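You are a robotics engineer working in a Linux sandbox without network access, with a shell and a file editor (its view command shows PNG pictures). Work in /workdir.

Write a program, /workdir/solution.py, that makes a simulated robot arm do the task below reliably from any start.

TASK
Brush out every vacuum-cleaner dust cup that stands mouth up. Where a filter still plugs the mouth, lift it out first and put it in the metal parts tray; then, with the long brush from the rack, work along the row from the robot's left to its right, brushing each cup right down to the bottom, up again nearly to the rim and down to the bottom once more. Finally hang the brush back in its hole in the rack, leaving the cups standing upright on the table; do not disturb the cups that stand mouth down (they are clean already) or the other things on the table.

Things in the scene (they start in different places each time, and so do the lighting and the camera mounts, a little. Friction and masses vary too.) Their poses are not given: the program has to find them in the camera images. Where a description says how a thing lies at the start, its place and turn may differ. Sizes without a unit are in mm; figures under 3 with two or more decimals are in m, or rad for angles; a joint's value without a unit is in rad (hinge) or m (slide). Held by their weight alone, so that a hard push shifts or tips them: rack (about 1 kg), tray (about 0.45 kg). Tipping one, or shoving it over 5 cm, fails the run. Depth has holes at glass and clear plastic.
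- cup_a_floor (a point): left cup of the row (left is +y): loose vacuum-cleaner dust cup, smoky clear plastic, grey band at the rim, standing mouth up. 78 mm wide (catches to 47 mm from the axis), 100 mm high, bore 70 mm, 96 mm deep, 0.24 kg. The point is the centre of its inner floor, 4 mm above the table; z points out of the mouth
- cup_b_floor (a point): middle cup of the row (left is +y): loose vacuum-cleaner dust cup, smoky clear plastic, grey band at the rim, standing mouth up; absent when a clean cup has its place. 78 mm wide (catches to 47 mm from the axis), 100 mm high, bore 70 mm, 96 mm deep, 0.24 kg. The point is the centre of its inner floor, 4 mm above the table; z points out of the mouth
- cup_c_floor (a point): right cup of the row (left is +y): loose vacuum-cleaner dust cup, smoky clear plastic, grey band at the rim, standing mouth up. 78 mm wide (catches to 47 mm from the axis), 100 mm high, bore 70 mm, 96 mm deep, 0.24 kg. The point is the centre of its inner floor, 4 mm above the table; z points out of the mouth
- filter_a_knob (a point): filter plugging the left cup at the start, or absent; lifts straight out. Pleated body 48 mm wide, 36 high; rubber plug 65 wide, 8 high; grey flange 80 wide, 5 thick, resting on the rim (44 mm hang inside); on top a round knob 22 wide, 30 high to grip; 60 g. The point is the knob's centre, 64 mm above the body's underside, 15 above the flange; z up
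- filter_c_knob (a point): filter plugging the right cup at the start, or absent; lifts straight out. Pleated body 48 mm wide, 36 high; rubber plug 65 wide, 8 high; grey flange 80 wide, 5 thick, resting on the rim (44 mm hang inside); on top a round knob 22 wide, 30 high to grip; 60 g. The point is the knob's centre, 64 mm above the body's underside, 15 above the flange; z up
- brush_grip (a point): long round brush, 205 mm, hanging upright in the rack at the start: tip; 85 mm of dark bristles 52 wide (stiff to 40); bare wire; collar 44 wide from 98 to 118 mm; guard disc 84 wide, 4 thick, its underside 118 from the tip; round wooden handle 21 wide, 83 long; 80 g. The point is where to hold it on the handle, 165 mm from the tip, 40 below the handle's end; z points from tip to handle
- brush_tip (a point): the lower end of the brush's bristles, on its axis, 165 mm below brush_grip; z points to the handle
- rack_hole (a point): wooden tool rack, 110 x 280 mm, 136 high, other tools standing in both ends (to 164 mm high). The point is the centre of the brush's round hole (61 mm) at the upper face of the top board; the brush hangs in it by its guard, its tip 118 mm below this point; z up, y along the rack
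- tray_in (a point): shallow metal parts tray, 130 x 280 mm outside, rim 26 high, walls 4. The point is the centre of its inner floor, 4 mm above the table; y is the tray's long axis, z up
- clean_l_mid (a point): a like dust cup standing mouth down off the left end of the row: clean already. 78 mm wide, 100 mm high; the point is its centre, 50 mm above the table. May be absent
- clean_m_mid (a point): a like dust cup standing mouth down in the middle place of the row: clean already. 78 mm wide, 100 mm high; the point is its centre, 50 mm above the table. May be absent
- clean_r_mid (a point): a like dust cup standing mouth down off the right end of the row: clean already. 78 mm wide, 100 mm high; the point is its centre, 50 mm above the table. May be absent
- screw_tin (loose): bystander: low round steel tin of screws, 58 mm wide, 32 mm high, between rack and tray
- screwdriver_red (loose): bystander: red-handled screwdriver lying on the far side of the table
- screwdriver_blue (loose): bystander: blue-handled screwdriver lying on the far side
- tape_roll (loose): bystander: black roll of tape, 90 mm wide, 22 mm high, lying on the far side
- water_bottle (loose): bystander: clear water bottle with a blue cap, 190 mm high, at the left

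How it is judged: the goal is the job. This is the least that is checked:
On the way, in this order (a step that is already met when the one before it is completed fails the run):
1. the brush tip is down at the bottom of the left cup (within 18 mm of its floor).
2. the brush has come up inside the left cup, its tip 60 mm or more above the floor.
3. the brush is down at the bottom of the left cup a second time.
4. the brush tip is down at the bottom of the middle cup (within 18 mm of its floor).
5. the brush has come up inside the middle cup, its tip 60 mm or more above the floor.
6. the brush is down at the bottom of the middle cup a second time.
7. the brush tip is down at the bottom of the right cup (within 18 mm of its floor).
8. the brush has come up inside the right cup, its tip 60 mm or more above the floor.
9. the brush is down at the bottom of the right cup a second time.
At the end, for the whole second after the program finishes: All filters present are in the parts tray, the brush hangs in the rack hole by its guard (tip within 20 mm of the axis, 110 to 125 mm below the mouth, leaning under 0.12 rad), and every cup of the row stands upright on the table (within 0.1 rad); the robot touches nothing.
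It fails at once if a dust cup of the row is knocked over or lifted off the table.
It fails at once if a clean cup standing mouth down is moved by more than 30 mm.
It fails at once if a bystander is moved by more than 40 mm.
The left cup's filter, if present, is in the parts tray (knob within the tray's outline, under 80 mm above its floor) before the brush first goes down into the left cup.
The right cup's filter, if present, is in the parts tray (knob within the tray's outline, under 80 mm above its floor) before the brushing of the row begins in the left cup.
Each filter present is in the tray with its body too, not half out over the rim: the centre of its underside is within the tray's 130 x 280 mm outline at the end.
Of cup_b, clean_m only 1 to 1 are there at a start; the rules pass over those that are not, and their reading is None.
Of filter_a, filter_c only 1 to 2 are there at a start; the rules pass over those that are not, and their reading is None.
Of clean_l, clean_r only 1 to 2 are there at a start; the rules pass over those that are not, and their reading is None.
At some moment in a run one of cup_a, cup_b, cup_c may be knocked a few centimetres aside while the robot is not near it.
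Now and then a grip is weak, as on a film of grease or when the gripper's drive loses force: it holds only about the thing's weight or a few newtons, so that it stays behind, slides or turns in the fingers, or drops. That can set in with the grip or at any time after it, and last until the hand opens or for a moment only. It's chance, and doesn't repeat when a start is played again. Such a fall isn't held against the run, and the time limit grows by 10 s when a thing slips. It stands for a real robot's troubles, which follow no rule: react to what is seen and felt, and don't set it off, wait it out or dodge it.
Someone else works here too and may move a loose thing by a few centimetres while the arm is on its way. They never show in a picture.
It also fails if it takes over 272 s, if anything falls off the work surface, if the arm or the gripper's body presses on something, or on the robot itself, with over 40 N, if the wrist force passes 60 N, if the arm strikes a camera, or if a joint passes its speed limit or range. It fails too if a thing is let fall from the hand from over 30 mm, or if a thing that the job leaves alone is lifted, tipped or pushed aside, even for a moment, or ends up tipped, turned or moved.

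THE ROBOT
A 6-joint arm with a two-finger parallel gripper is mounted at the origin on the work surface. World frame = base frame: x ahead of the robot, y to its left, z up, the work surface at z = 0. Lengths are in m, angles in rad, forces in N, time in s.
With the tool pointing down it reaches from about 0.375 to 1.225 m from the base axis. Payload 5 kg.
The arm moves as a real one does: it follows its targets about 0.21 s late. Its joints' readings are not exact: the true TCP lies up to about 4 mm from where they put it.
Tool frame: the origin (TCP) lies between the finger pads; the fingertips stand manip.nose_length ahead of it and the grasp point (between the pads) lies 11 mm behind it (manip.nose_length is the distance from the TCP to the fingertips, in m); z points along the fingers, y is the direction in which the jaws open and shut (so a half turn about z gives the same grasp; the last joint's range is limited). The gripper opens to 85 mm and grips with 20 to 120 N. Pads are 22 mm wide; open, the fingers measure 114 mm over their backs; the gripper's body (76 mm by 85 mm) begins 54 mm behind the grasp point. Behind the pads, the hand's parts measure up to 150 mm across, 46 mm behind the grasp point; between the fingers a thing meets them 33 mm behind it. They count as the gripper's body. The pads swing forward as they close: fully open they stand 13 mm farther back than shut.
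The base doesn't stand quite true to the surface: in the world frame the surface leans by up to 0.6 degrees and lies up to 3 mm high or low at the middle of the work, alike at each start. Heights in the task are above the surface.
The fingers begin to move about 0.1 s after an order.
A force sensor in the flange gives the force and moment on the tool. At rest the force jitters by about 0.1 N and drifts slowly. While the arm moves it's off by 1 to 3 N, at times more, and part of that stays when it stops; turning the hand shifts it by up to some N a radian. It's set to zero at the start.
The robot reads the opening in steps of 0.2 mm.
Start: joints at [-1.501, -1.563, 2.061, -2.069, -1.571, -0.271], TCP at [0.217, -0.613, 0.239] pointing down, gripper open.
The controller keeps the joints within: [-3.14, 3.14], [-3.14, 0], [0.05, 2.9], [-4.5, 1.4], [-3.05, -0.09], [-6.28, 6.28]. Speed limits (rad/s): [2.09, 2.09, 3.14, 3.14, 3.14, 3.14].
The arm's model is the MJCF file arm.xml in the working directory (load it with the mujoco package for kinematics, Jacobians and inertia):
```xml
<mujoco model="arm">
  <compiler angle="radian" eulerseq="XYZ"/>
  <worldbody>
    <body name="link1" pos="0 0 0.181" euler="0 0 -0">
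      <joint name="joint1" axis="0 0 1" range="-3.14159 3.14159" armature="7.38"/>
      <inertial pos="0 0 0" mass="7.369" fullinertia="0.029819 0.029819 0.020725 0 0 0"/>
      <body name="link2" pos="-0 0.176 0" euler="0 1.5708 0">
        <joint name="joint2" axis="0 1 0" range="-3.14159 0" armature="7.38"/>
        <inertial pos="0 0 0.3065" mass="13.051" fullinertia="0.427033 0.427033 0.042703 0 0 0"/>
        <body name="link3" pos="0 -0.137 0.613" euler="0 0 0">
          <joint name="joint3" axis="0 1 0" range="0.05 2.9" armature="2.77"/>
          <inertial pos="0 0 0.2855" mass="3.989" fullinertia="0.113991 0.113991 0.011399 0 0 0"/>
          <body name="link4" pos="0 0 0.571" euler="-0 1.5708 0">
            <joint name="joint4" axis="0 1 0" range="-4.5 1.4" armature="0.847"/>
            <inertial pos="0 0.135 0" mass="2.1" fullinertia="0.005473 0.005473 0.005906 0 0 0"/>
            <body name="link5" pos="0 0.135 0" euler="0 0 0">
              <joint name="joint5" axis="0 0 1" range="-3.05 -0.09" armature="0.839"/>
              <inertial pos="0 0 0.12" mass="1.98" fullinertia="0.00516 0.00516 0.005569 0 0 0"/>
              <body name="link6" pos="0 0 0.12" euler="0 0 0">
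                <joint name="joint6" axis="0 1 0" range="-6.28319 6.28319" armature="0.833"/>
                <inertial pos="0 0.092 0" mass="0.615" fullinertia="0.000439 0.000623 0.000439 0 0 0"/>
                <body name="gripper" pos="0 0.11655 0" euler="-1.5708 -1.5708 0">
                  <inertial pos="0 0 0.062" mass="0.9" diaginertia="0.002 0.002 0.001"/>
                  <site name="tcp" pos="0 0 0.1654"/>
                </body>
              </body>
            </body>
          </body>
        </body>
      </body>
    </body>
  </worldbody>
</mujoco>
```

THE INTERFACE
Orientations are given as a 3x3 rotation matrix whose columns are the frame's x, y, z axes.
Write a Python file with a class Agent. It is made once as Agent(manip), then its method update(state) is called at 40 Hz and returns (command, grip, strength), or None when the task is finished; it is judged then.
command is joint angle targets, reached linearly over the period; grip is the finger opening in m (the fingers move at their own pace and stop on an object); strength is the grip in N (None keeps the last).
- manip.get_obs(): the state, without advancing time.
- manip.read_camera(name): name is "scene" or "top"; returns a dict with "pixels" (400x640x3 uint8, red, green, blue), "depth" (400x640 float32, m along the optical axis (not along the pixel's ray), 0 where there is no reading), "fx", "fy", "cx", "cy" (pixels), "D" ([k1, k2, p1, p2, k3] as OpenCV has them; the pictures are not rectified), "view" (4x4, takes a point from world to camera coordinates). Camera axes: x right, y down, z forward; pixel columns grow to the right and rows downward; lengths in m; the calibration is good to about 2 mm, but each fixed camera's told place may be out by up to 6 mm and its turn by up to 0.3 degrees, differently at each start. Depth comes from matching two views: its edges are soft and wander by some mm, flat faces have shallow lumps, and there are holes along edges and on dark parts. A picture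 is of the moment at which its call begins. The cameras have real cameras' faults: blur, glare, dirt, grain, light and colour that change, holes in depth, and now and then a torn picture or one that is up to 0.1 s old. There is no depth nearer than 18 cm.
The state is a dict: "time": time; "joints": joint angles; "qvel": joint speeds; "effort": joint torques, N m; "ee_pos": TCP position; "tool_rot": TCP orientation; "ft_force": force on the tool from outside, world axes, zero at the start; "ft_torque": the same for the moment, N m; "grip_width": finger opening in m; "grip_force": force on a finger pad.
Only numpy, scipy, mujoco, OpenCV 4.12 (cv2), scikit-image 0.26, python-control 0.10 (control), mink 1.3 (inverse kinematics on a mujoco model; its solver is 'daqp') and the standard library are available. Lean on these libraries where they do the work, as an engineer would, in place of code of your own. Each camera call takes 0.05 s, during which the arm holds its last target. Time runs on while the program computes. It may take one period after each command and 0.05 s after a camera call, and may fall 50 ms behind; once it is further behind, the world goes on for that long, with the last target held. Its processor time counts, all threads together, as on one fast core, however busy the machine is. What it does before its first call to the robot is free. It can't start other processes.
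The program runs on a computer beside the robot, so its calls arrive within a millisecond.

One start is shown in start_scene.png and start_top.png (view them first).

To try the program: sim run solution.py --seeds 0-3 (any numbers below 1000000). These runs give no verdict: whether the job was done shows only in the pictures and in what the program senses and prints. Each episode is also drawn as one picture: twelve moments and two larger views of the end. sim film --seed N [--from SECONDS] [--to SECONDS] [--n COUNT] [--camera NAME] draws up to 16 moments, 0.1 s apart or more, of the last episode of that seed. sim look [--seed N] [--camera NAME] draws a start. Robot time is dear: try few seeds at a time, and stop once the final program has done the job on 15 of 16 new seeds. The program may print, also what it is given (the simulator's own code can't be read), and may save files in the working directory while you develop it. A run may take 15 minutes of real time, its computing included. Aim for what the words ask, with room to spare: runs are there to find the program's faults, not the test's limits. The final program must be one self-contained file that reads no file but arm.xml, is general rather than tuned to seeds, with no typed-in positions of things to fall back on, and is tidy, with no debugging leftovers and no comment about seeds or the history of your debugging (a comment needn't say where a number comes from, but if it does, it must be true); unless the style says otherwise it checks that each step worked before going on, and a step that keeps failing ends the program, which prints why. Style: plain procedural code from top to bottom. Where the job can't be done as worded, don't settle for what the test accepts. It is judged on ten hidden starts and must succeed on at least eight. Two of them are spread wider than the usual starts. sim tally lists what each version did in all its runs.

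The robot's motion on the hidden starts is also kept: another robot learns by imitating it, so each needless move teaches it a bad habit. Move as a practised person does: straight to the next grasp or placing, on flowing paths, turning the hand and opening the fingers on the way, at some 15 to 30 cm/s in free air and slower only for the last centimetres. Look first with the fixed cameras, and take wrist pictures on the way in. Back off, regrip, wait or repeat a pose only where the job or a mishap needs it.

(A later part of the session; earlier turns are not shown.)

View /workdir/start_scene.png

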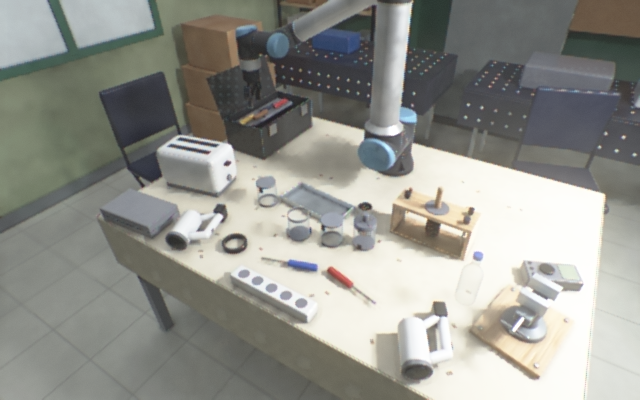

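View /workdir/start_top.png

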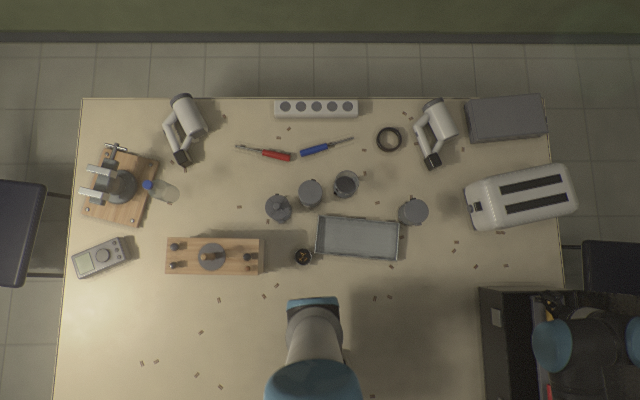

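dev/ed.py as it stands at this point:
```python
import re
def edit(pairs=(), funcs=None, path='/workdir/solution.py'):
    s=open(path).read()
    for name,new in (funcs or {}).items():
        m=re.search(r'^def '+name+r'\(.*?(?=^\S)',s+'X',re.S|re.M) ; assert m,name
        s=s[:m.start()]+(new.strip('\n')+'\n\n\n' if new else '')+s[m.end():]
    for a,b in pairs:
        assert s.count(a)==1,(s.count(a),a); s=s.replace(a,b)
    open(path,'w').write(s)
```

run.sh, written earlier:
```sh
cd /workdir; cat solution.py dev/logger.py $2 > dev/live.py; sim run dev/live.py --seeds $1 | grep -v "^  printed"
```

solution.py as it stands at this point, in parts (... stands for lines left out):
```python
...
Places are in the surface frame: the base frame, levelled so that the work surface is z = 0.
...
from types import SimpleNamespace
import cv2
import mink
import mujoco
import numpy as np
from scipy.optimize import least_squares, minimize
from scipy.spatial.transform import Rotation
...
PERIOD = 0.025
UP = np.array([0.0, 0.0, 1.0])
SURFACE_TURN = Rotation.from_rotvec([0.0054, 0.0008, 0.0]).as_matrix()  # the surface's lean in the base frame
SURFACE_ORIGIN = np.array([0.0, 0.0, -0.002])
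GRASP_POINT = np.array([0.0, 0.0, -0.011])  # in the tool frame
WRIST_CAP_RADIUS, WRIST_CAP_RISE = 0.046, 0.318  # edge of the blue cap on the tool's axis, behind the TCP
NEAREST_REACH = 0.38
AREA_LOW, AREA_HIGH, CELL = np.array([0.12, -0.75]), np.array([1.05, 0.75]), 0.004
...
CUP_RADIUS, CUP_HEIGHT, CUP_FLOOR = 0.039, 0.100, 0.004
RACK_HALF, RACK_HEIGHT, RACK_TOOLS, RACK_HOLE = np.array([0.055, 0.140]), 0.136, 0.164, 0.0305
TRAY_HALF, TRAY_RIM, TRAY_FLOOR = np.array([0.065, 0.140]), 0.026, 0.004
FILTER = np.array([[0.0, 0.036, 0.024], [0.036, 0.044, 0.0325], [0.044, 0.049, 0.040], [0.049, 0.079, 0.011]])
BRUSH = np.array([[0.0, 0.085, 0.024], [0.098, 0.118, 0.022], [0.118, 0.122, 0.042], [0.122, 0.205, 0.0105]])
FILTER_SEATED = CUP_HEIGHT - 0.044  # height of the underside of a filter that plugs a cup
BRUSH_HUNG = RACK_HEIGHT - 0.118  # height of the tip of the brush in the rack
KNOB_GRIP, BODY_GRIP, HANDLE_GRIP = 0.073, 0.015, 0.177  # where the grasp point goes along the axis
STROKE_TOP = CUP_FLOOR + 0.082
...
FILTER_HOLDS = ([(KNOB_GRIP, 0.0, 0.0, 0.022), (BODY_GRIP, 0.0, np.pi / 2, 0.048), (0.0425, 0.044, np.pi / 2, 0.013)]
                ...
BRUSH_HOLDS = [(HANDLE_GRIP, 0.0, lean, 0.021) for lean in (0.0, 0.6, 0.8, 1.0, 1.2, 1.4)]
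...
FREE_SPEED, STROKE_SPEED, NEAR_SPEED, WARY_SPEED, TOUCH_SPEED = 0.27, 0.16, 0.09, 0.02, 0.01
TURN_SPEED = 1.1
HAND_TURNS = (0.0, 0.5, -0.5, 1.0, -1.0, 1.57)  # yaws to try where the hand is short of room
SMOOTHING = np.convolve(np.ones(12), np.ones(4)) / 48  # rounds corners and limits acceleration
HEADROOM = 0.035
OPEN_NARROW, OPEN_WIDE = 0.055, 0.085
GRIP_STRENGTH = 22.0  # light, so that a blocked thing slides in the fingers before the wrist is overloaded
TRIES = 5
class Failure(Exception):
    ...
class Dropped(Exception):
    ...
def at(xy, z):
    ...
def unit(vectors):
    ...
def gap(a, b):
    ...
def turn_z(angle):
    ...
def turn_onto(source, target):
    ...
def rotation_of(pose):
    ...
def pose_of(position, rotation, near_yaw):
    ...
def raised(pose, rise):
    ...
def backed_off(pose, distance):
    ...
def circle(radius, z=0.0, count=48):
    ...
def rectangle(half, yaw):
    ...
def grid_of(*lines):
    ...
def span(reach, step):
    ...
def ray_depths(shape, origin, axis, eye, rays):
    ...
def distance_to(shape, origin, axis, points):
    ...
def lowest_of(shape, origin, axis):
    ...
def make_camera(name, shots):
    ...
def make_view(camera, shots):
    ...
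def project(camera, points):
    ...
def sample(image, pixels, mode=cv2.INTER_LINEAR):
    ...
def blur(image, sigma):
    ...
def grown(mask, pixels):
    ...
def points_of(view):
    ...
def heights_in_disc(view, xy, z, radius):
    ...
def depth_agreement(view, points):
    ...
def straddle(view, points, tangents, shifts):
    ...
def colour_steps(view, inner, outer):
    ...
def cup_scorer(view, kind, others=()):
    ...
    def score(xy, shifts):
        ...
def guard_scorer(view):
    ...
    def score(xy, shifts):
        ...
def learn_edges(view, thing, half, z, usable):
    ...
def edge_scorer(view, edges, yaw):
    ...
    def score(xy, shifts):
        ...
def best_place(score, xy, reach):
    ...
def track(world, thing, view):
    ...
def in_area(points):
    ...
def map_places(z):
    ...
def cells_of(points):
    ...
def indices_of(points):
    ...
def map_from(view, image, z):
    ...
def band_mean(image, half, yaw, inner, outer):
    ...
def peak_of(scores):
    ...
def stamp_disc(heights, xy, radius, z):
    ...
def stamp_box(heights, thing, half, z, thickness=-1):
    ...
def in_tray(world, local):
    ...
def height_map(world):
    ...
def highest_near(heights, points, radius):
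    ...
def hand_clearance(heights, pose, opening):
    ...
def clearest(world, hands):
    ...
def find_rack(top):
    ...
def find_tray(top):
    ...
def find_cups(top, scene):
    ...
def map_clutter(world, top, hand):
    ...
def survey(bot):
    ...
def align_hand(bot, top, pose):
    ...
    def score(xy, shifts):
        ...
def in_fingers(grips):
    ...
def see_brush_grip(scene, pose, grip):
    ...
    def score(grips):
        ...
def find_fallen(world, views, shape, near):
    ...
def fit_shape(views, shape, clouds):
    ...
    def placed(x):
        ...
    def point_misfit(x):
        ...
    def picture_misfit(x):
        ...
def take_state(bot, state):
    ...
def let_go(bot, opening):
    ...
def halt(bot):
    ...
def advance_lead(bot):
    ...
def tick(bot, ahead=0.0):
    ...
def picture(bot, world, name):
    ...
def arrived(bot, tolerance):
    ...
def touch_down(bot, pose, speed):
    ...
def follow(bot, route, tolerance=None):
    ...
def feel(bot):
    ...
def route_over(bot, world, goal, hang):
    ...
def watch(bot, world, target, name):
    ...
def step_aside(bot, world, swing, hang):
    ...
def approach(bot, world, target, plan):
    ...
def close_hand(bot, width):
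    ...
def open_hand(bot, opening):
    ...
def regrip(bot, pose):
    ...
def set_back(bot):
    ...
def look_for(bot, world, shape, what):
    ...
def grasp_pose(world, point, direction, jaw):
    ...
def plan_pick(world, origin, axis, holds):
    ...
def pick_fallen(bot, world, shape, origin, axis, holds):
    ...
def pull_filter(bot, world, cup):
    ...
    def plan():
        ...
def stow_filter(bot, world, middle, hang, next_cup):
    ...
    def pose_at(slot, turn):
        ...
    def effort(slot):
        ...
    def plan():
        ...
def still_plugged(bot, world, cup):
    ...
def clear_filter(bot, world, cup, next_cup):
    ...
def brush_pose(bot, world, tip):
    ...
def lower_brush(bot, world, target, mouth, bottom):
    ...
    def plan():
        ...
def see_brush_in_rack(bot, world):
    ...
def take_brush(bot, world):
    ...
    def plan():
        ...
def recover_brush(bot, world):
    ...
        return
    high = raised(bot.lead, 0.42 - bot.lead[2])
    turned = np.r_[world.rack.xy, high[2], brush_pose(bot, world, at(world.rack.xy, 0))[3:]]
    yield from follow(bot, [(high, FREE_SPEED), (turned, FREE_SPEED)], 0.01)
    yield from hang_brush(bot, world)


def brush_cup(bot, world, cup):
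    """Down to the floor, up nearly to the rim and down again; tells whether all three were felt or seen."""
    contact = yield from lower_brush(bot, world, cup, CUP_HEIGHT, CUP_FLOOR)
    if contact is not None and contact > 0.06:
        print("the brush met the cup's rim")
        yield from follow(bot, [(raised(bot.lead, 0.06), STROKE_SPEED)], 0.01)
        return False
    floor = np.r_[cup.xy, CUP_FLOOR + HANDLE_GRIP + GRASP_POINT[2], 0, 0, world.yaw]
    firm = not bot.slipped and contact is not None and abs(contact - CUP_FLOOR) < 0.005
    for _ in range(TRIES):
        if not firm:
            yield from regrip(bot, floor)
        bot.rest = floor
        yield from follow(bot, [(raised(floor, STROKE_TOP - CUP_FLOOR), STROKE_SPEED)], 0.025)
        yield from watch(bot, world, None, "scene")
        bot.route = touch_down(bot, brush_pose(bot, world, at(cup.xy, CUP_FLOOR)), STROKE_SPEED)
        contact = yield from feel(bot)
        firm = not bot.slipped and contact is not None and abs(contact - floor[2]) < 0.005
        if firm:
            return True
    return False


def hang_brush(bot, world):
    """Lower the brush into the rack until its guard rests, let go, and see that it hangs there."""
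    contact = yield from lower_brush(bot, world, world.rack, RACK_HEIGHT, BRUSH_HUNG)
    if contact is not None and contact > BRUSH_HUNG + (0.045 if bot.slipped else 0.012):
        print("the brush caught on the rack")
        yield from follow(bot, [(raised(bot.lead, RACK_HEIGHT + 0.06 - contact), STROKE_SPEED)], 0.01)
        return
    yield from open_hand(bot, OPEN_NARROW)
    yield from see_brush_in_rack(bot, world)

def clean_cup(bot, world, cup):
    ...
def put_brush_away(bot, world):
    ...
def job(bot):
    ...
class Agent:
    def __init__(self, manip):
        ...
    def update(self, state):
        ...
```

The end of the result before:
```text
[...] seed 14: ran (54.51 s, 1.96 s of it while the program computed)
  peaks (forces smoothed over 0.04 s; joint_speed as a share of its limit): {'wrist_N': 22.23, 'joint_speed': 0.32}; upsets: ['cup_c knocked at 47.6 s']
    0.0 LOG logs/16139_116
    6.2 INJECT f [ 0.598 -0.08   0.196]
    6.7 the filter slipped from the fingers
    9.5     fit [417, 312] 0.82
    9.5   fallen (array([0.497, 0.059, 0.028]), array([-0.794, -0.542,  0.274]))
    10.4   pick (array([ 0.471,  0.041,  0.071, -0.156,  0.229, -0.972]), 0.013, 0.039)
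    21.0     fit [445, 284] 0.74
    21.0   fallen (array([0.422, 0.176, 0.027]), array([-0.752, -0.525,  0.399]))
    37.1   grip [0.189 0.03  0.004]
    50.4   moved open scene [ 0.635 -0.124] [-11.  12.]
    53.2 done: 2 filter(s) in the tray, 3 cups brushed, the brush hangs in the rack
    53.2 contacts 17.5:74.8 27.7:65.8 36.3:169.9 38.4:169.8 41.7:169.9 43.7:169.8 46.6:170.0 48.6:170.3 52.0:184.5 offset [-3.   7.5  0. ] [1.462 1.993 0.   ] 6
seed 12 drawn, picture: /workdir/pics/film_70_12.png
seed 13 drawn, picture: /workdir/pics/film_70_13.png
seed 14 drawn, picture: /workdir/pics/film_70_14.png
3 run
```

```bash
cd /workdir/dev; python fall.py 16139_886,9,f,.47,-.05 16139_286,10.2,f,.5,-.1; cd ..; sim film --seed 12 --from 5.8 --to 7.5 --n 8 --camera scene
```

View /tmp/o.png

View /workdir/pics/film_70_12.png

```text
16139_886,9,f,.47,-.05 None 0.04410715200000004
    [392, 261] (np.float64(0.771101251244545), array([ 0.508, -0.092,  0.07 ]), array([-0.595, -0.284, -0.752]))
16139_286,10.2,f,.5,-.1 (array([ 0.508, -0.092,  0.07 ]), array([-0.595, -0.284, -0.752])) 0.578470743
picture: /workdir/pics/part_5_12.png
```

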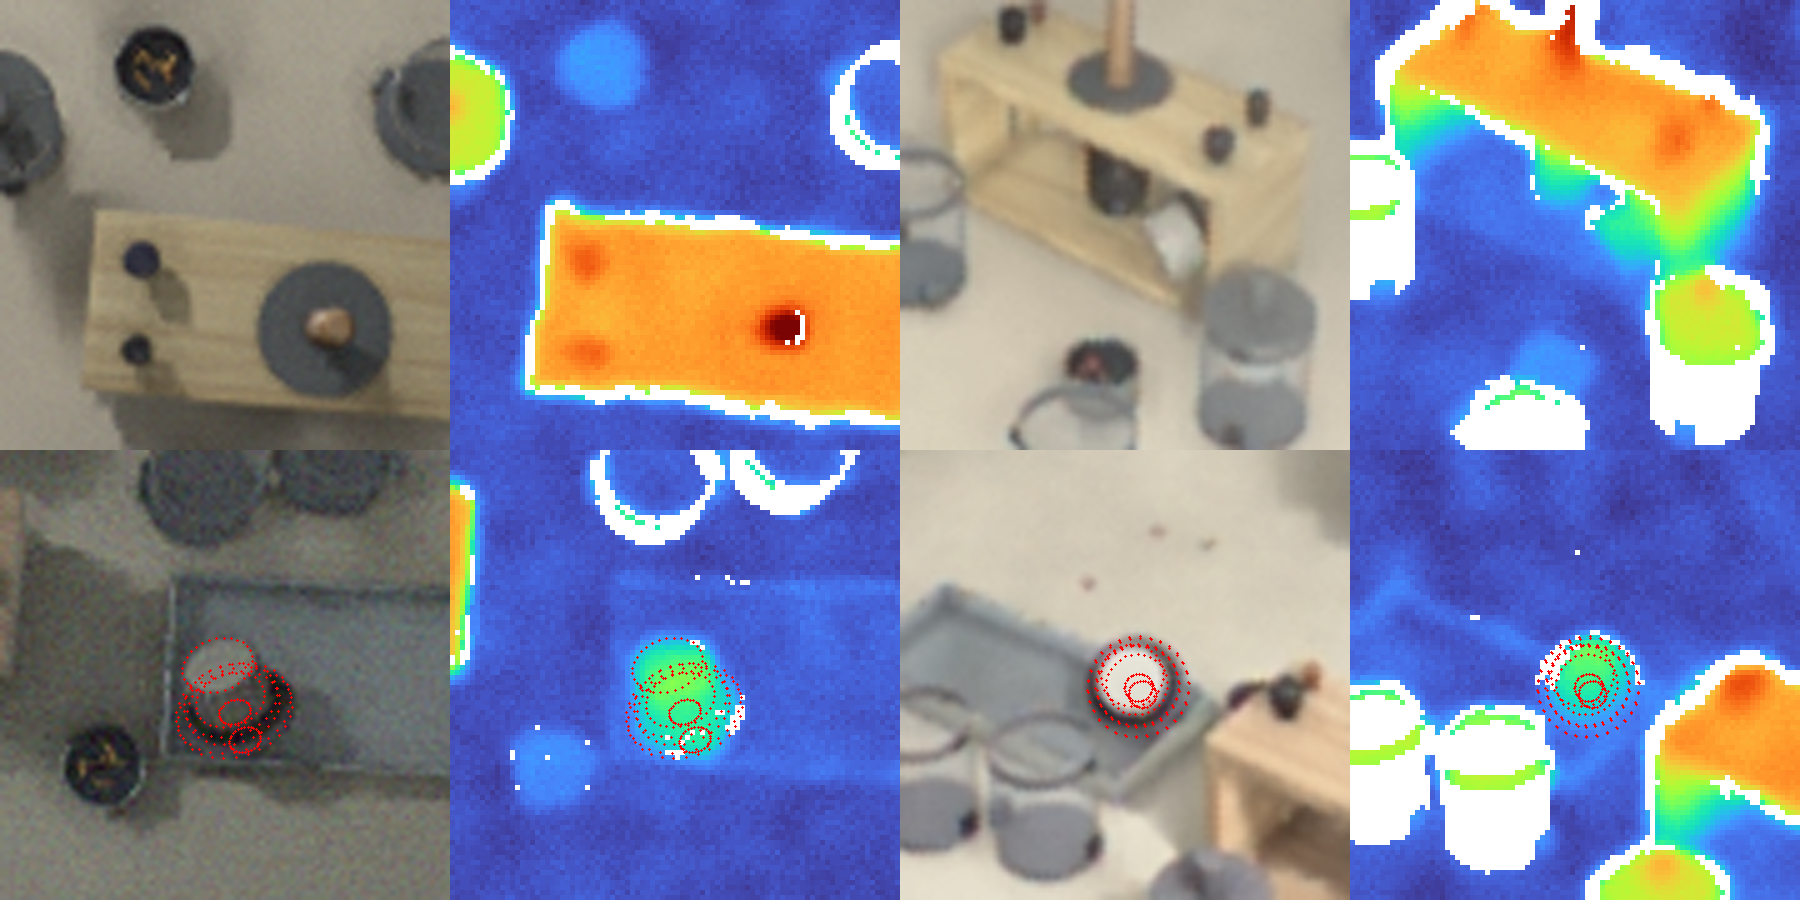

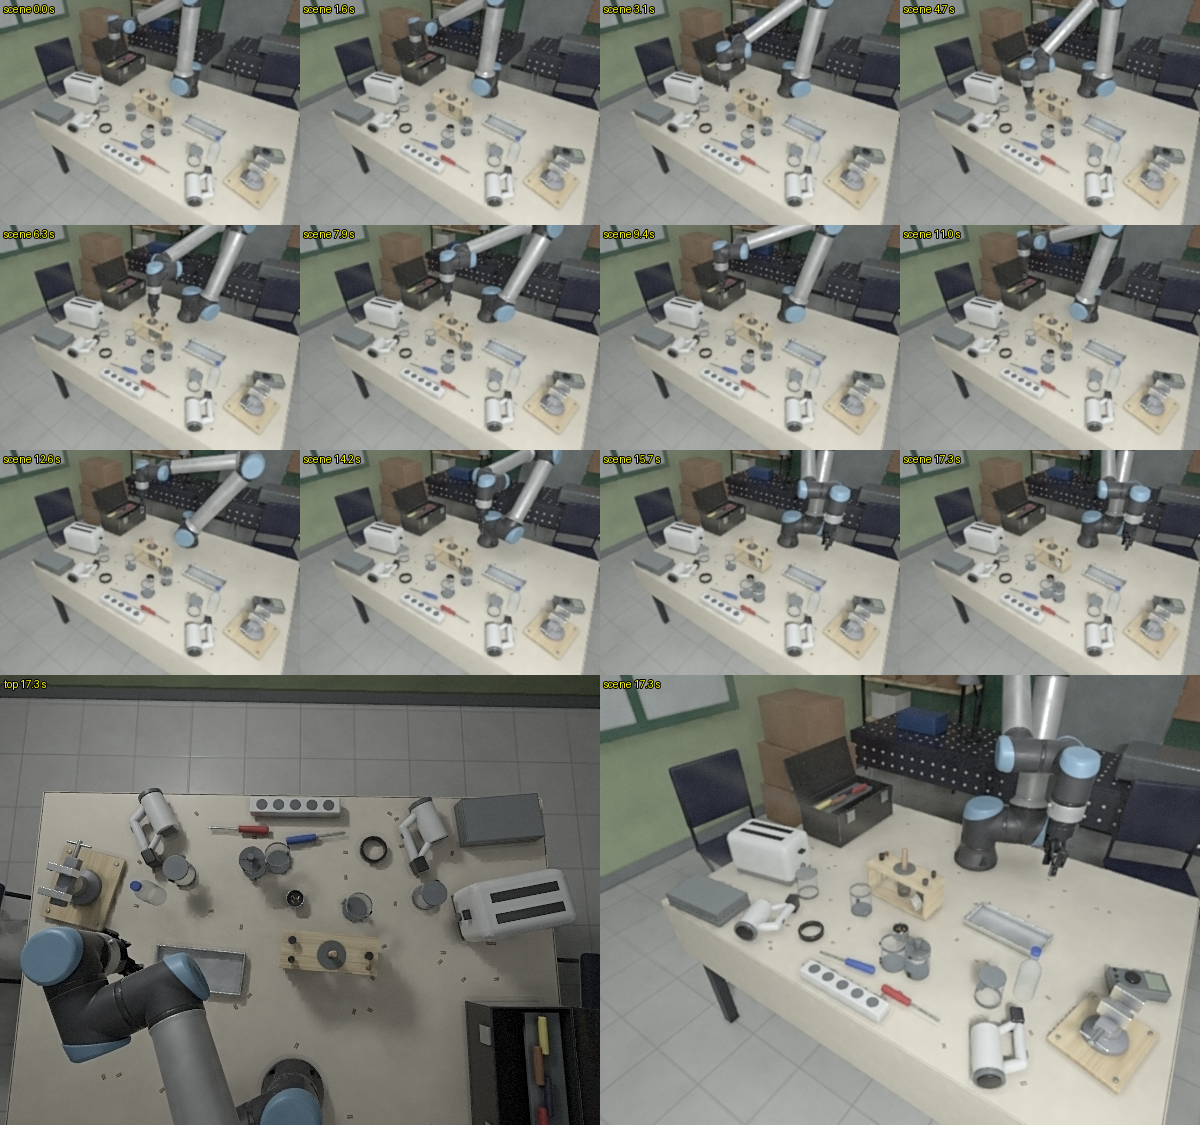

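```bash
cd /workdir/dev; python - <<'E'
from ed import edit
edit(funcs={'brush_cup':'''
def brush_cup(bot, world, cup):
    """Down to the floor, up nearly to the rim and down again; tells whether all three were felt or seen."""
    floor_height = CUP_FLOOR + HANDLE_GRIP + GRASP_POINT[2]
    contact = yield from lower_brush(bot, world, cup, CUP_HEIGHT, CUP_FLOOR)
    if contact is not None and contact > 0.06:
        print("the brush met the cup's rim")
        yield from follow(bot, [(raised(bot.lead, 0.06), STROKE_SPEED)], 0.01)
        return False
    firm = not bot.slipped and contact is not None and abs(contact - CUP_FLOOR) < 0.005
    for _ in range(TRIES):
        floor = np.r_[cup.xy, floor_height, 0, 0, world.yaw]
        if not firm:
            yield from regrip(bot, floor)
        bot.rest = floor
        yield from follow(bot, [(raised(floor, STROKE_TOP - CUP_FLOOR), STROKE_SPEED)], 0.025)
        yield from watch(bot, world, cup, "scene")
        if cup.missing or gap(cup.xy, floor[:2]) > 0.025:
            print("the cup was moved just as the brush went down")
            return False
        bot.route = touch_down(bot, brush_pose(bot, world, at(cup.xy, CUP_FLOOR)), STROKE_SPEED)
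        contact = yield from feel(bot)
        firm = not bot.slipped and contact is not None and abs(contact - floor_height) < 0.005
        if firm:
            bot.rest = np.r_[cup.xy, floor[2:]]
            return True
    return False
'''})
E
awk 'length>120{print FILENAME": "FNR}' ../solution.py; wc -l ../solution.py; sed -n '/^# -* moving the arm/,$p' ../solution.py; bash run.sh 16-19
```

```text
../solution.py: 510
1295 ../solution.py
# ---------------------------------------------------------------- moving the arm
# A lead pose runs along the route, a list of (pose, speed); the arm is sent its smoothed trail.

def take_state(bot, state):
    position = SURFACE_TURN.T @ (state["ee_pos"] - SURFACE_ORIGIN) + bot.offset
    bot.climb = (position[2] - bot.pose[2]) / (state["time"] - bot.time) if state["time"] > bot.time else 0.0
    bot.state, bot.time = state, state["time"]
    bot.pose = pose_of(position, SURFACE_TURN.T @ state["tool_rot"], bot.lead[5])
    bot.pushes = bot.pushes[-15:] + [state["ft_force"][2]]
    if bot.held_width:
        # A firm grip's force is steady; it sags when the thing begins to slide.
        bot.slipped |= state["grip_force"] < bot.held_force - 1.1
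        if state["grip_width"] < 0.75 * bot.held_width:
            if bot.climb < -0.02:
                halt(bot)
            let_go(bot, OPEN_NARROW)
            raise Dropped


def let_go(bot, opening):
    bot.opening, bot.held_width, bot.grip, bot.rest, bot.slipped = opening, 0.0, None, None, False


def halt(bot):
    """Stop at once; a descent is braked by a target somewhat above the hand."""
    bot.route, bot.lead = [], raised(bot.pose, np.clip(-0.18 * bot.climb, 0.0, 0.025))
    bot.trail = [bot.lead - np.r_[bot.offset, 0, 0, 0]] * len(SMOOTHING)


def advance_lead(bot):
    left = PERIOD
    while bot.route and left > 0:
        goal, speed = bot.route[0]
        needed = max(gap(goal[:3], bot.lead[:3]) / speed, gap(goal[3:], bot.lead[3:]) / TURN_SPEED)
        if needed <= left:
            bot.lead, bot.route = goal, bot.route[1:]
        else:
            bot.lead = bot.lead + (goal - bot.lead) * left / needed
        left -= needed
    bot.trail = bot.trail[1:] + [bot.lead - np.r_[bot.offset, 0, 0, 0]]


def tick(bot, ahead=0.0):
    """Send one command and take in the next state."""
    bot.clock = max(bot.clock, bot.time - 4 * PERIOD)
    while bot.clock < bot.time + ahead - PERIOD / 2:
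        advance_lead(bot)
        bot.clock += PERIOD
    pose = SMOOTHING @ bot.trail
    bot.task.set_target(mink.SE3.from_rotation_and_translation(
        mink.SO3.from_matrix(SURFACE_TURN @ rotation_of(pose)), SURFACE_TURN @ pose[:3] + SURFACE_ORIGIN))
    for _ in range(2):
        bot.arm.integrate_inplace(mink.solve_ik(bot.arm, [bot.task], 1.0, "daqp", damping=1e-5), 1.0)
    take_state(bot, (yield bot.arm.q.copy(), bot.opening, GRIP_STRENGTH))


def picture(bot, world, name):
    """A view, and the hand's pose in it. The arm is led a little ahead to bridge the camera's pause."""
    yield from tick(bot, ahead=PERIOD)
    return make_view(world.cameras[name], [bot.manip.read_camera(name)]), bot.pose


def arrived(bot, tolerance):
    resting = np.ptp(bot.trail, axis=0).max() < 1e-6 and abs(bot.state["qvel"]).max() < 0.004
    close = gap(bot.pose[:3], bot.lead[:3]) < tolerance and gap(bot.pose[3:], bot.lead[3:]) < 10 * tolerance
    return not bot.route and (close or resting)


def touch_down(bot, pose, speed):
    """The route down to where the load should meet its support, and a little beyond."""
    if bot.slipped:
        return [(raised(pose, 0.03), NEAR_SPEED), (raised(pose, -0.012), WARY_SPEED)]
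    return [(raised(pose, 0.0025), speed), (raised(pose, -0.006), TOUCH_SPEED)]


def follow(bot, route, tolerance=None):
    """Run along a route; without a tolerance the next route follows on with no stop."""
    bot.route = route
    while bot.route or (tolerance and not arrived(bot, tolerance)):
        yield from tick(bot)


def feel(bot):
    """Finish the route, or stop where something pushes the hand up and give the hand's height there."""
    wary, creeping, end = bot.slipped, 0, bot.route[-1][0] if bot.route else bot.lead
    while not arrived(bot, 0.001):
        yield from tick(bot)
        creeping = creeping + 1 if abs(bot.climb) < 0.03 else 0
        if bot.pushes[-1] - np.median(bot.pushes[:-1]) > (2.5 if creeping > 4 else 9.0):
            height = bot.pose[2]
            halt(bot)
            return height
        if bot.slipped and not wary:
            wary = True
            halt(bot)
            bot.route = [(raised(end, min(0.055, bot.lead[2] - end[2])), NEAR_SPEED), (end, WARY_SPEED)]
    return None


def route_over(bot, world, goal, hang):
    """The tautest route to above the goal that keeps what hangs below the TCP clear of everything."""
    if gap(bot.lead[:2], goal[:2]) < 0.006 and gap(bot.lead[3:], goal[3:]) < 0.05:
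        return []
    count = int(gap(bot.lead[:2], goal[:2]) / 0.02) + 3
    poses = np.linspace(bot.lead, goal, count)
    poses[1:-1, :2] *= np.maximum(1, NEAREST_REACH / gap(poses[1:-1, :2], 0))[:, None]
    heights = height_map(world)
    needed = np.maximum(highest_near(heights, poses, 0.055) + hang, highest_near(heights, poses, 0.1) - 0.05) + HEADROOM
    needed[[0, -1]] = np.maximum(needed[[0, -1]], poses[[0, -1], 2])
    index = 0
    poses[0, 2] = needed[0]
    while index < count - 1:
        slopes = (needed[index + 1:] - needed[index]) / np.arange(1, count - index)
        steps = slopes.argmax() + 1
        poses[index:index + steps + 1, 2] = np.linspace(needed[index], needed[index + steps], steps + 1)
        index += steps
    return [(poses[0], STROKE_SPEED)] + [(pose, FREE_SPEED) for pose in poses[1:]]


def watch(bot, world, target, name):
    """One look on the way; tells whether the target, or the brush in the fingers, has moved."""
    view, pose = yield from picture(bot, world, name)
    cups = [cup for cup in world.cups if cup.kind != "clean" and cup is not target]
    changed = target is not None and track(world, target, view)
    if name == "top" and not bot.held_width:
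        align_hand(bot, view, pose)
    yield from tick(bot)
    for cup in cups:
        if gap(cup.xy, pose[:2]) > 0.06:
            track(world, cup, view)
    if name == "scene" and bot.grip is not None:
        yield from tick(bot)
        if see_brush_grip(view, pose, bot.grip) is not None:
            # A stale picture looks like a slip, so a second one has to show it too.
            grip = see_brush_grip(*(yield from picture(bot, world, name)), bot.grip)
            if grip is not None:
                bot.grip, bot.slipped, changed = grip, True, True
    return changed


def step_aside(bot, world, swing, hang):
    """Swing the arm out of the cameras' way and look at the whole table."""
    bearing = np.clip(np.arctan2(bot.pose[1], bot.pose[0]) + swing, -1.25, 1.0)
    height = 0.25 + hang
    aside = np.r_[turn_z(bearing) @ [0.55, 0.0, height + 0.04], bot.lead[3:] if bot.held_width else [0, 0, world.yaw]]
    yield from follow(bot, [(raised(bot.lead, max(0.0, height - bot.lead[2])), STROKE_SPEED)])
    yield from follow(bot, route_over(bot, world, aside, hang), 0.003)
    views = [make_view(camera, [bot.manip.read_camera(name) for _ in range(3)])
             for name, camera in world.cameras.items()]
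    for thing in (world.rack, world.tray, *world.cups):
        track(world, thing, views[0])
    return views


def approach(bot, world, target, plan):
    """Fly to a target and start down, looking on the way and following it if it is moved.

    plan() gives the pose just clear of the target, how far the load hangs below the TCP, and the route
    onward. Returns once the hand is past that pose, with the rest of the route still to run.
    """
    changed, wary, next_look, looks, deadline = True, False, bot.time + 0.5, 0, bot.time + 30
    while bot.time < deadline:
        if bot.slipped and not wary:
            if bot.rest is not None and gap(bot.pose[:2], bot.rest[:2]) < 0.006:
                yield from set_back(bot)
            changed, wary = True, bot.slipped
        if changed:
            entry, hang, onward = plan()
            if gap(bot.lead[:2], entry[:2]) < 0.1 and bot.lead[2] < entry[2] + 0.02 and bot.climb < -0.02:
                halt(bot)
            bot.route = route_over(bot, world, entry, hang) + [(entry, STROKE_SPEED)] + onward
        changed = False
        yield from tick(bot)
        distance = gap(bot.pose[:3], entry[:3])
        if target.missing and distance < 0.08:
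            print("a cup is not where it stood")
            halt(bot)
            yield from step_aside(bot, world, -0.8, hang)
            if target.missing:
                raise Failure("a cup is no longer to be seen")
            changed = True
        elif len(bot.route) <= len(onward) and (bot.pose[2] < entry[2] + 0.003 or arrived(bot, 0.002)):
            if wary or not bot.slipped:
                return
        elif distance < 0.42 and bot.time >= next_look - (0.3 if distance < 0.07 else 0.0):
            # Near the target the wrist hides it from the top camera, which then only serves to align the hand.
            aligning = not bot.held_width and len(bot.sightings) < 4
            if distance > 0.07 and (aligning or (distance > 0.2 and looks % 2 == 0)):
                changed = yield from watch(bot, world, target, "top")
            else:
                changed = yield from watch(bot, world, target, "scene")
            looks, next_look = looks + 1, bot.time + (0.2 if aligning and bot.sightings else 0.45)
    raise Failure(f"the hand could not get to the {target.kind}")


def close_hand(bot, width):
    """Close the fingers; tells whether they hold a thing of about this width."""
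    bot.opening, widths = 0.0, []
    while len(widths) < 9 or (np.ptp(widths[-4:]) > 0.0005 and len(widths) < 60):
        yield from tick(bot)
        widths.append(bot.state["grip_width"])
    if abs(widths[-1] / width - 1) > 0.3:
        return False
    bot.held_width, bot.held_force, bot.rest = widths[-1], bot.state["grip_force"], bot.lead
    return True


def open_hand(bot, opening):
    let_go(bot, opening)
    enough, deadline = min(opening - 0.002, bot.state["grip_width"] + 0.016), bot.time + 1.0
    while bot.state["grip_width"] < enough and bot.time < deadline:
        yield from tick(bot)


def regrip(bot, pose):
    """With the load standing by itself, loosen the fingers and close them afresh at `pose`."""
    print("the grip was slipping and is renewed")
    width, is_brush = bot.held_width, bot.grip is not None
    yield from open_hand(bot, width + 0.01)
    yield from follow(bot, [(pose, NEAR_SPEED)], 0.002)
    if not (yield from close_hand(bot, width)):
        let_go(bot, OPEN_NARROW)
        raise Dropped
    bot.grip = np.array([HANDLE_GRIP, 0.0, 0.0]) if is_brush else None


def set_back(bot):
    """Lower a slipping load back to where it has just been lifted from, and grip it afresh."""
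    rest = bot.rest
    halt(bot)
    above = max(0.0, bot.pose[2] - rest[2])
    for _ in range(8):
        yield from tick(bot)
    bot.route = [(raised(rest, above), NEAR_SPEED), (raised(rest, min(above, 0.03)), NEAR_SPEED), (rest, WARY_SPEED)]
    contact = yield from feel(bot)
    if contact is None or contact < rest[2] + 0.045:
        yield from regrip(bot, rest)


# ---------------------------------------------------------------- picking up what has fallen

def look_for(bot, world, shape, what):
    """Find a thing that has been lost: (origin, axis)."""
    near = bot.pose[:3]
    for swing in (-0.75, -0.55, 2.0):
        found = find_fallen(world, (yield from step_aside(bot, world, swing, 0.03)), shape, near)
        yield from tick(bot)
        if found:
            return found
    raise Failure(f"the {what} was lost and is not to be seen")


def grasp_pose(world, point, direction, jaw):
    """The pose with the grasp point at `point`, the fingers along `direction` and the least turn of the wrist."""
    rotations = [np.c_[np.cross(y_axis, direction), y_axis, direction] for y_axis in (jaw, -jaw)]
    poses = [pose_of(point - rotation @ GRASP_POINT, rotation, world.yaw) for rotation in rotations]
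    return min(poses, key=lambda pose: abs(pose[5] - world.yaw))


def plan_pick(world, origin, axis, holds):
    """Pose, width and opening for grasping a fallen thing by one of its holds, from any side that has room."""
    level = unit(np.cross(UP, axis)) if abs(axis[2]) < 0.97 else unit(np.cross(axis, turn_z(world.yaw)[:, 0]))
    options = []
    for roll in HAND_TURNS + (0.25, -0.25, 0.75, -0.75):
        across = Rotation.from_rotvec(roll * axis).apply(level)
        outward = np.cross(axis, across)
        for along, out, lean, width in holds:
            direction = -np.cos(lean) * axis - np.sin(lean) * outward
            pose = grasp_pose(world, origin + along * axis + out * outward, direction, axis if out else across)
            if direction[2] < -0.55 and gap(backed_off(pose, 0.28)[:2], 0) > 0.3:
                options.append((pose, width, width + 0.026))
    index, clearance = clearest(world, [(pose, opening) for pose, _, opening in options]) if options else (0, -1.0)
    if clearance < -0.008:
        raise Failure("a fallen thing lies where the hand cannot get at it")
    return options[index]


def pick_fallen(bot, world, shape, origin, axis, holds):
    """Grasp a fallen shape and ease it away along the fingers; gives the hand's pose at the grasp, or None."""
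    pose, width, bot.opening = plan_pick(world, origin, axis, holds)
    before, opening = backed_off(pose, 0.07), bot.opening
    world.strays = [origin + z * axis + radius * UP for low, high, radius in shape for z in (low, high)]
    yield from follow(bot, route_over(bot, world, backed_off(pose, 0.12), 0.04) + [(before, STROKE_SPEED)])
    world.strays = []
    bot.route = [(pose, 0.04)]
    yield from feel(bot)
    pose = bot.pose if (yield from close_hand(bot, width)) else None
    if pose is None:
        yield from open_hand(bot, opening)
    bot.rest = None
    yield from follow(bot, [(raised(bot.lead, 0.01), 0.05), (raised(before, 0.01), NEAR_SPEED)])
    return pose


# ---------------------------------------------------------------- the filters

def pull_filter(bot, world, cup):
    """Take the filter in a cup by its knob and ease it up; tells whether the fingers found it."""
    def plan():
        poses = [np.r_[cup.xy, FILTER_SEATED + KNOB_GRIP + GRASP_POINT[2], 0, 0, world.yaw + turn]
                 for turn in HAND_TURNS]
        pose = poses[clearest(world, [(each, OPEN_NARROW) for each in poses])[0]]
        return raised(pose, 0.04), 0.008, [(pose, NEAR_SPEED)]

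    bot.opening = OPEN_NARROW
    yield from approach(bot, world, cup, plan)
    cup.kind = "open"
    if (yield from feel(bot)) is None and (yield from close_hand(bot, 2 * FILTER[-1, 2])):
        yield from follow(bot, [(raised(bot.lead, 0.012), 0.06)])
        return True
    yield from open_hand(bot, OPEN_NARROW)
    return False


def stow_filter(bot, world, middle, hang, next_cup):
    """Set the held filter down in the tray; tells whether it was felt to stand upright on the tray's floor.

    `middle` is the filter's middle and `hang` the depth of its lowest point, both from the TCP.
    """
    start, opening = bot.lead, min(OPEN_WIDE, bot.held_width + 0.034)
    upright = gap(start[3:5], 0) < 0.02 and gap(middle, 0) < 0.004

    def pose_at(slot, turn):
        spin = turn_z(turn)[:2, :2]
        return np.r_[in_tray(world, slot) - spin @ middle, TRAY_FLOOR + hang, spin @ start[3:5], start[5] + turn]

    def effort(slot):
        place = in_tray(world, slot)
        crowding = max(0, NEAREST_REACH - gap(place, 0)) + sum(max(0, 0.1 - gap(slot, old)) for old in world.stowed)
        return gap(place, start[:2]) + gap(place, (next_cup or world.rack).xy) + 100 * crowding

    slots = sorted((np.array([0.0, y]) for y in span(0.075, 0.025) if abs(y) > 0.04 or not next_cup), key=effort)
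    slots = [slot for slot in slots if effort(slot) < effort(slots[0]) + 0.4]
    choices = [(slot, turn) for turn in HAND_TURNS + (-1.57,) for slot in slots]
    choices = [choice for choice in choices if gap(backed_off(pose_at(*choice), 0.28)[:2], 0) > 0.3] or choices
    slot, turn = choices[clearest(world, [(pose_at(*choice), opening) for choice in choices])[0]]

    def plan():
        pose = pose_at(slot, turn)
        return raised(pose, 0.04), hang, touch_down(bot, pose, NEAR_SPEED)

    for last in (False, True):
        yield from approach(bot, world, world.tray, plan)
        contact = yield from feel(bot)
        on_floor = contact is None or contact - hang < TRAY_FLOOR + (0.03 if bot.slipped else 0.01)
        if on_floor or last:
            break
        print("the filter met something above the tray's floor")
        yield from follow(bot, [(raised(bot.lead, 0.06), STROKE_SPEED)], 0.01)
    yield from open_hand(bot, opening)
    if not upright:
        yield from follow(bot, [(backed_off(bot.lead, 0.05), STROKE_SPEED)])
    elif on_floor:
        world.stowed.append(slot)
    return upright and on_floor


def still_plugged(bot, world, cup):
    """Rise a little and see whether a filter sits square in the cup's mouth."""
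    yield from follow(bot, [(raised(bot.lead, max(0.0, 0.19 - bot.lead[2])), STROKE_SPEED)], 0.01)
    view, _ = yield from picture(bot, world, "scene")
    flange = heights_in_disc(view, cup.xy, CUP_HEIGHT + 0.005, 0.03) - CUP_HEIGHT - 0.008
    return len(flange) > 80 and np.mean(abs(flange) < 0.012) > 0.75


def clear_filter(bot, world, cup, next_cup):
    """Bring a cup's filter into the tray, wherever it gets to on the way."""
    for _ in range(TRIES):
        try:
            if cup.kind == "plugged":
                if (yield from pull_filter(bot, world, cup)):
                    if (yield from stow_filter(bot, world, np.zeros(2), KNOB_GRIP + GRASP_POINT[2], next_cup)):
                        return
                elif (yield from still_plugged(bot, world, cup)):
                    cup.kind = "plugged"
                continue
            origin, axis = yield from look_for(bot, world, FILTER, "filter")
            if axis[2] > 0.97:
                origin, axis = origin + 0.049 * (axis - UP), UP
            ends = (np.array([origin, origin + 0.064 * axis]) - at(world.tray.xy, 0)) @ turn_z(world.tray.yaw)
            if (abs(ends[:, :2]) < TRAY_HALF - 0.01).all() and ends[:, 2].max() < 0.08 + 0.008 * (axis is UP):
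                world.stowed.append(ends[:, :2].mean(0))
                return
            grasp = yield from pick_fallen(bot, world, FILTER, origin, axis, FILTER_HOLDS)
            if grasp is not None:
                middle, hang = (origin + 0.035 * axis - grasp[:3])[:2], grasp[2] - lowest_of(FILTER, origin, axis)
                if (yield from stow_filter(bot, world, middle, hang, next_cup)):
                    return
        except Dropped:
            print("the filter slipped from the fingers")
            if (yield from still_plugged(bot, world, cup)):
                cup.kind = "plugged"
    raise Failure("a filter could not be brought into the tray")


# ---------------------------------------------------------------- the brush

def brush_pose(bot, world, tip):
    """The hand's pose that holds the brush upright with its tip at `tip`."""
    origin, axis, _ = in_fingers(bot.grip)
    rotations = [rotation_of(np.r_[0, 0, 0, 0, 0, world.yaw + turn]) @ turn_onto(axis, -UP).as_matrix()
                 for turn in (0.0, np.pi)]
    if abs(bot.grip[1]) > 0.5:  # a steeply leaning hand keeps its wrist away from the base
        rotations.sort(key=lambda rotation: rotation[:2, 2] @ tip[:2])
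    return pose_of(tip - rotations[0] @ origin, rotations[0], world.yaw)


def lower_brush(bot, world, target, mouth, bottom):
    """Bring the brush over an opening and down to the bottom; gives the tip's height at contact, or None."""
    def plan():
        pose = brush_pose(bot, world, at(target.xy, 0))
        onward = [(raised(pose, mouth - 0.012), NEAR_SPEED)] + touch_down(bot, raised(pose, bottom), STROKE_SPEED)
        return raised(pose, mouth + 0.015), pose[2], onward

    yield from approach(bot, world, target, plan)
    contact = yield from feel(bot)
    return None if contact is None else contact - brush_pose(bot, world, at(target.xy, 0))[2]


def see_brush_in_rack(bot, world):
    """Draw the hand back and see whether the brush's guard lies flat on the rack."""
    yield from follow(bot, [(backed_off(bot.lead, max(0.0, 0.265 - bot.lead[2])), STROKE_SPEED)], 0.005)
    for _ in range(2):
        view, _ = yield from picture(bot, world, "scene")
        world.brush_in_rack = best_place(guard_scorer(view), world.rack.xy, 0.01)[1] > 0.6 * world.guard_score
        if world.brush_in_rack:
            return


def take_brush(bot, world):
    """Take the brush that hangs in the rack."""
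    def plan():
        pose = np.r_[world.rack.xy, BRUSH_HUNG + HANDLE_GRIP + GRASP_POINT[2], 0, 0, world.yaw]
        return raised(pose, 0.06), 0.008, [(pose, NEAR_SPEED)]

    bot.opening = OPEN_NARROW
    yield from approach(bot, world, world.rack, plan)
    if (yield from feel(bot)) is None and (yield from close_hand(bot, 2 * BRUSH[-1, 2])):
        bot.grip, world.brush_in_rack = np.array([HANDLE_GRIP, 0.0, 0.0]), False
    else:
        yield from open_hand(bot, OPEN_NARROW)
        yield from see_brush_in_rack(bot, world)


def recover_brush(bot, world):
    """Pick up the fallen brush. One that has to be held aslant goes back to the rack, to be taken from there."""
    tip, axis = yield from look_for(bot, world, BRUSH, "brush")
    if gap(tip + 0.12 * axis, at(world.rack.xy, RACK_HEIGHT)) < 0.015 and axis[2] > 0.97:
        world.brush_in_rack = True
        return
    grasp = yield from pick_fallen(bot, world, BRUSH, tip, axis, BRUSH_HOLDS)
    if grasp is None:
        return
    held = axis @ rotation_of(grasp)
    bot.grip, bot.slipped = np.array([HANDLE_GRIP, np.arctan2(held[0], -held[2]), 0.0]), True
    if abs(bot.grip[1]) < 0.1:
        yield from follow(bot, [(backed_off(grasp, 0.13), STROKE_SPEED)])
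        return
    high = raised(bot.lead, 0.42 - bot.lead[2])
    turned = np.r_[world.rack.xy, high[2], brush_pose(bot, world, at(world.rack.xy, 0))[3:]]
    yield from follow(bot, [(high, FREE_SPEED), (turned, FREE_SPEED)], 0.01)
    yield from hang_brush(bot, world)


def brush_cup(bot, world, cup):
    """Down to the floor, up nearly to the rim and down again; tells whether all three were felt or seen."""
    floor_height = CUP_FLOOR + HANDLE_GRIP + GRASP_POINT[2]
    contact = yield from lower_brush(bot, world, cup, CUP_HEIGHT, CUP_FLOOR)
    if contact is not None and contact > 0.06:
        print("the brush met the cup's rim")
        yield from follow(bot, [(raised(bot.lead, 0.06), STROKE_SPEED)], 0.01)
        return False
    firm = not bot.slipped and contact is not None and abs(contact - CUP_FLOOR) < 0.005
    for _ in range(TRIES):
        floor = np.r_[cup.xy, floor_height, 0, 0, world.yaw]
        if not firm:
            yield from regrip(bot, floor)
        bot.rest = floor
        yield from follow(bot, [(raised(floor, STROKE_TOP - CUP_FLOOR), STROKE_SPEED)], 0.025)
        yield from watch(bot, world, cup, "scene")
        if cup.missing or gap(cup.xy, floor[:2]) > 0.025:
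            print("the cup was moved just as the brush went down")
            return False
        bot.route = touch_down(bot, brush_pose(bot, world, at(cup.xy, CUP_FLOOR)), STROKE_SPEED)
        contact = yield from feel(bot)
        firm = not bot.slipped and contact is not None and abs(contact - floor_height) < 0.005
        if firm:
            bot.rest = np.r_[cup.xy, floor[2:]]
            return True
    return False


def hang_brush(bot, world):
    """Lower the brush into the rack until its guard rests, let go, and see that it hangs there."""
    contact = yield from lower_brush(bot, world, world.rack, RACK_HEIGHT, BRUSH_HUNG)
    if contact is not None and contact > BRUSH_HUNG + (0.045 if bot.slipped else 0.012):
        print("the brush caught on the rack")
        yield from follow(bot, [(raised(bot.lead, RACK_HEIGHT + 0.06 - contact), STROKE_SPEED)], 0.01)
        return
    yield from open_hand(bot, OPEN_NARROW)
    yield from see_brush_in_rack(bot, world)


def clean_cup(bot, world, cup):
    """Brush one cup, first getting the brush from wherever it is."""
    for _ in range(TRIES):
        try:
            if not bot.held_width and not world.brush_in_rack:
                yield from recover_brush(bot, world)
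            if world.brush_in_rack:
                yield from take_brush(bot, world)
            if bot.held_width and (yield from brush_cup(bot, world, cup)):
                return
        except Dropped:
            print("the brush slipped from the fingers")
            yield from see_brush_in_rack(bot, world)
    raise Failure("a cup could not be brushed")


def put_brush_away(bot, world):
    for _ in range(TRIES):
        try:
            if not bot.held_width:
                yield from recover_brush(bot, world)
            if bot.held_width:
                yield from hang_brush(bot, world)
        except Dropped:
            print("the brush slipped from the fingers")
            yield from see_brush_in_rack(bot, world)
        if world.brush_in_rack:
            return
    raise Failure("the brush could not be hung in the rack")


# ---------------------------------------------------------------- the job

def job(bot):
    for last in (False, False, True):
        try:
            world = survey(bot)
            break
        except Failure:
            if last:
                raise
    row = [cup for cup in world.cups if cup.kind != "clean"]

    plugged = [cup for cup in row if cup.kind == "plugged"]
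    plugged.sort(key=lambda cup: gap(cup.xy, bot.pose[:2]) - gap(cup.xy, world.tray.xy))
    for cup, next_cup in zip(plugged, plugged[1:] + [None]):
        yield from clear_filter(bot, world, cup, next_cup)

    for cup in row:
        yield from clean_cup(bot, world, cup)

    yield from put_brush_away(bot, world)
    print(f"done: {len(plugged)} filter(s) in the tray, {len(row)} cups brushed, the brush hangs in the rack")


class Agent:
    def __init__(self, manip):
        self.bot = SimpleNamespace(
            manip=manip, arm=mink.Configuration(mujoco.MjModel.from_xml_path("arm.xml")),
            task=mink.FrameTask("tcp", "site", position_cost=1.0, orientation_cost=0.3),
            pose=np.zeros(6), lead=np.zeros(6), time=np.inf, clock=0.0, pushes=[],
            offset=np.zeros(3), sightings=[])  # where the top camera sees the hand, less where the joints put it
        let_go(self.bot, OPEN_WIDE)
        self.steps = None

    def update(self, state):
        try:
            if self.steps is not None:
                return self.steps.send(state)
            self.bot.arm.update(state["joints"])
            take_state(self.bot, state)
            halt(self.bot)
            self.steps = job(self.bot)
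            return next(self.steps)
        except StopIteration:
            return None
        except Failure as failure:
            print("stopped:", failure)
            return None
seed 16: ran (35.06 s, 0.73 s of it while the program computed)
  peaks (forces smoothed over 0.04 s; joint_speed as a share of its limit): {'wrist_N': 19.33, 'joint_speed': 0.28}; upsets: ['tray was moved 20 mm at 7.0 s']
    0.0 LOG logs/16266_16
    7.0   moved tray scene [0.512 0.298] [19. -4.]
    33.7 done: 2 filter(s) in the tray, 2 cups brushed, the brush hangs in the rack
    33.7 contacts 8.3:65.8 13.7:65.8 21.7:169.8 23.7:169.8 27.1:169.9 29.1:169.8 32.5:183.9 offset [-7.  1.  0.] [0.4  1.02 0.  ] 5
seed 17: ran (33.43 s, 0.76 s of it while the program computed)
  peaks (forces smoothed over 0.04 s; joint_speed as a share of its limit): {'wrist_N': 25.26, 'joint_speed': 0.32}
    0.0 LOG logs/16266_140
    32.1 done: 1 filter(s) in the tray, 3 cups brushed, the brush hangs in the rack
    32.1 contacts 7.6:65.8 14.5:169.8 16.5:169.8 19.6:169.9 21.7:169.8 24.8:170.0 26.9:170.0 30.9:183.8 offset [-5.75  6.5   0.  ] [0.5  0.64 0.  ] 5
seed 18: ran (32.7 s, 0.72 s of it while the program computed)
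  peaks (forces smoothed over 0.04 s; joint_speed as a share of its limit): {'wrist_N': 23.82, 'joint_speed': 0.24}; upsets: ['tray was moved 35 mm at 7.6 s', 'cup_a knocked at 10.5 s']
    0.0 LOG logs/16266_37
    7.8   moved tray scene [0.408 0.242] [30. 15.]
    11.0   moved open scene [0.547 0.097] [-24. -38.]
    15.3   grip [0.166 0.01  0.006]
    15.4   grip [ 0.166 -0.04   0.   ]
    15.7   grip [0.174 0.03  0.004]
    15.9   grip [0.177 0.01  0.002]
    16.0   grip [ 0.173 -0.01   0.002]
    18.6 the grip was slipping and is renewed
    31.4 done: 1 filter(s) in the tray, 2 cups brushed, the brush hangs in the rack
    31.4 contacts 9.1:65.7 18.6:170.0 21.5:170.2 25.0:170.4 27.0:170.4 30.1:184.3 offset [-1.5  1.   0. ] [0.583 1.718 0.   ] 5
seed 19: ran (37.32 s, 0.74 s of it while the program computed)
  peaks (forces smoothed over 0.04 s; joint_speed as a share of its limit): {'wrist_N': 24.56, 'joint_speed': 0.32}; upsets: ['cup_c knocked at 12.3 s']
    0.0 LOG logs/16266_293
    12.8   moved open scene [ 0.6   -0.082] [-32. -16.]
    23.0 the grip was slipping and is renewed
    36.0 done: 2 filter(s) in the tray, 2 cups brushed, the brush hangs in the rack
    36.0 contacts 7.8:65.8 13.6:66.0 23.0:172.8 25.9:170.2 29.4:170.3 31.4:170.3 34.8:184.4 offset [1.25 6.5  0.  ] [1.223 2.714 0.   ] 6
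seed 16 drawn, picture: /workdir/pics/film_74_16.png
seed 17 drawn, picture: /workdir/pics/film_74_17.png
seed 18 drawn, picture: /workdir/pics/film_74_18.png
seed 19 drawn, picture: /workdir/pics/film_74_19.png
4 run
```

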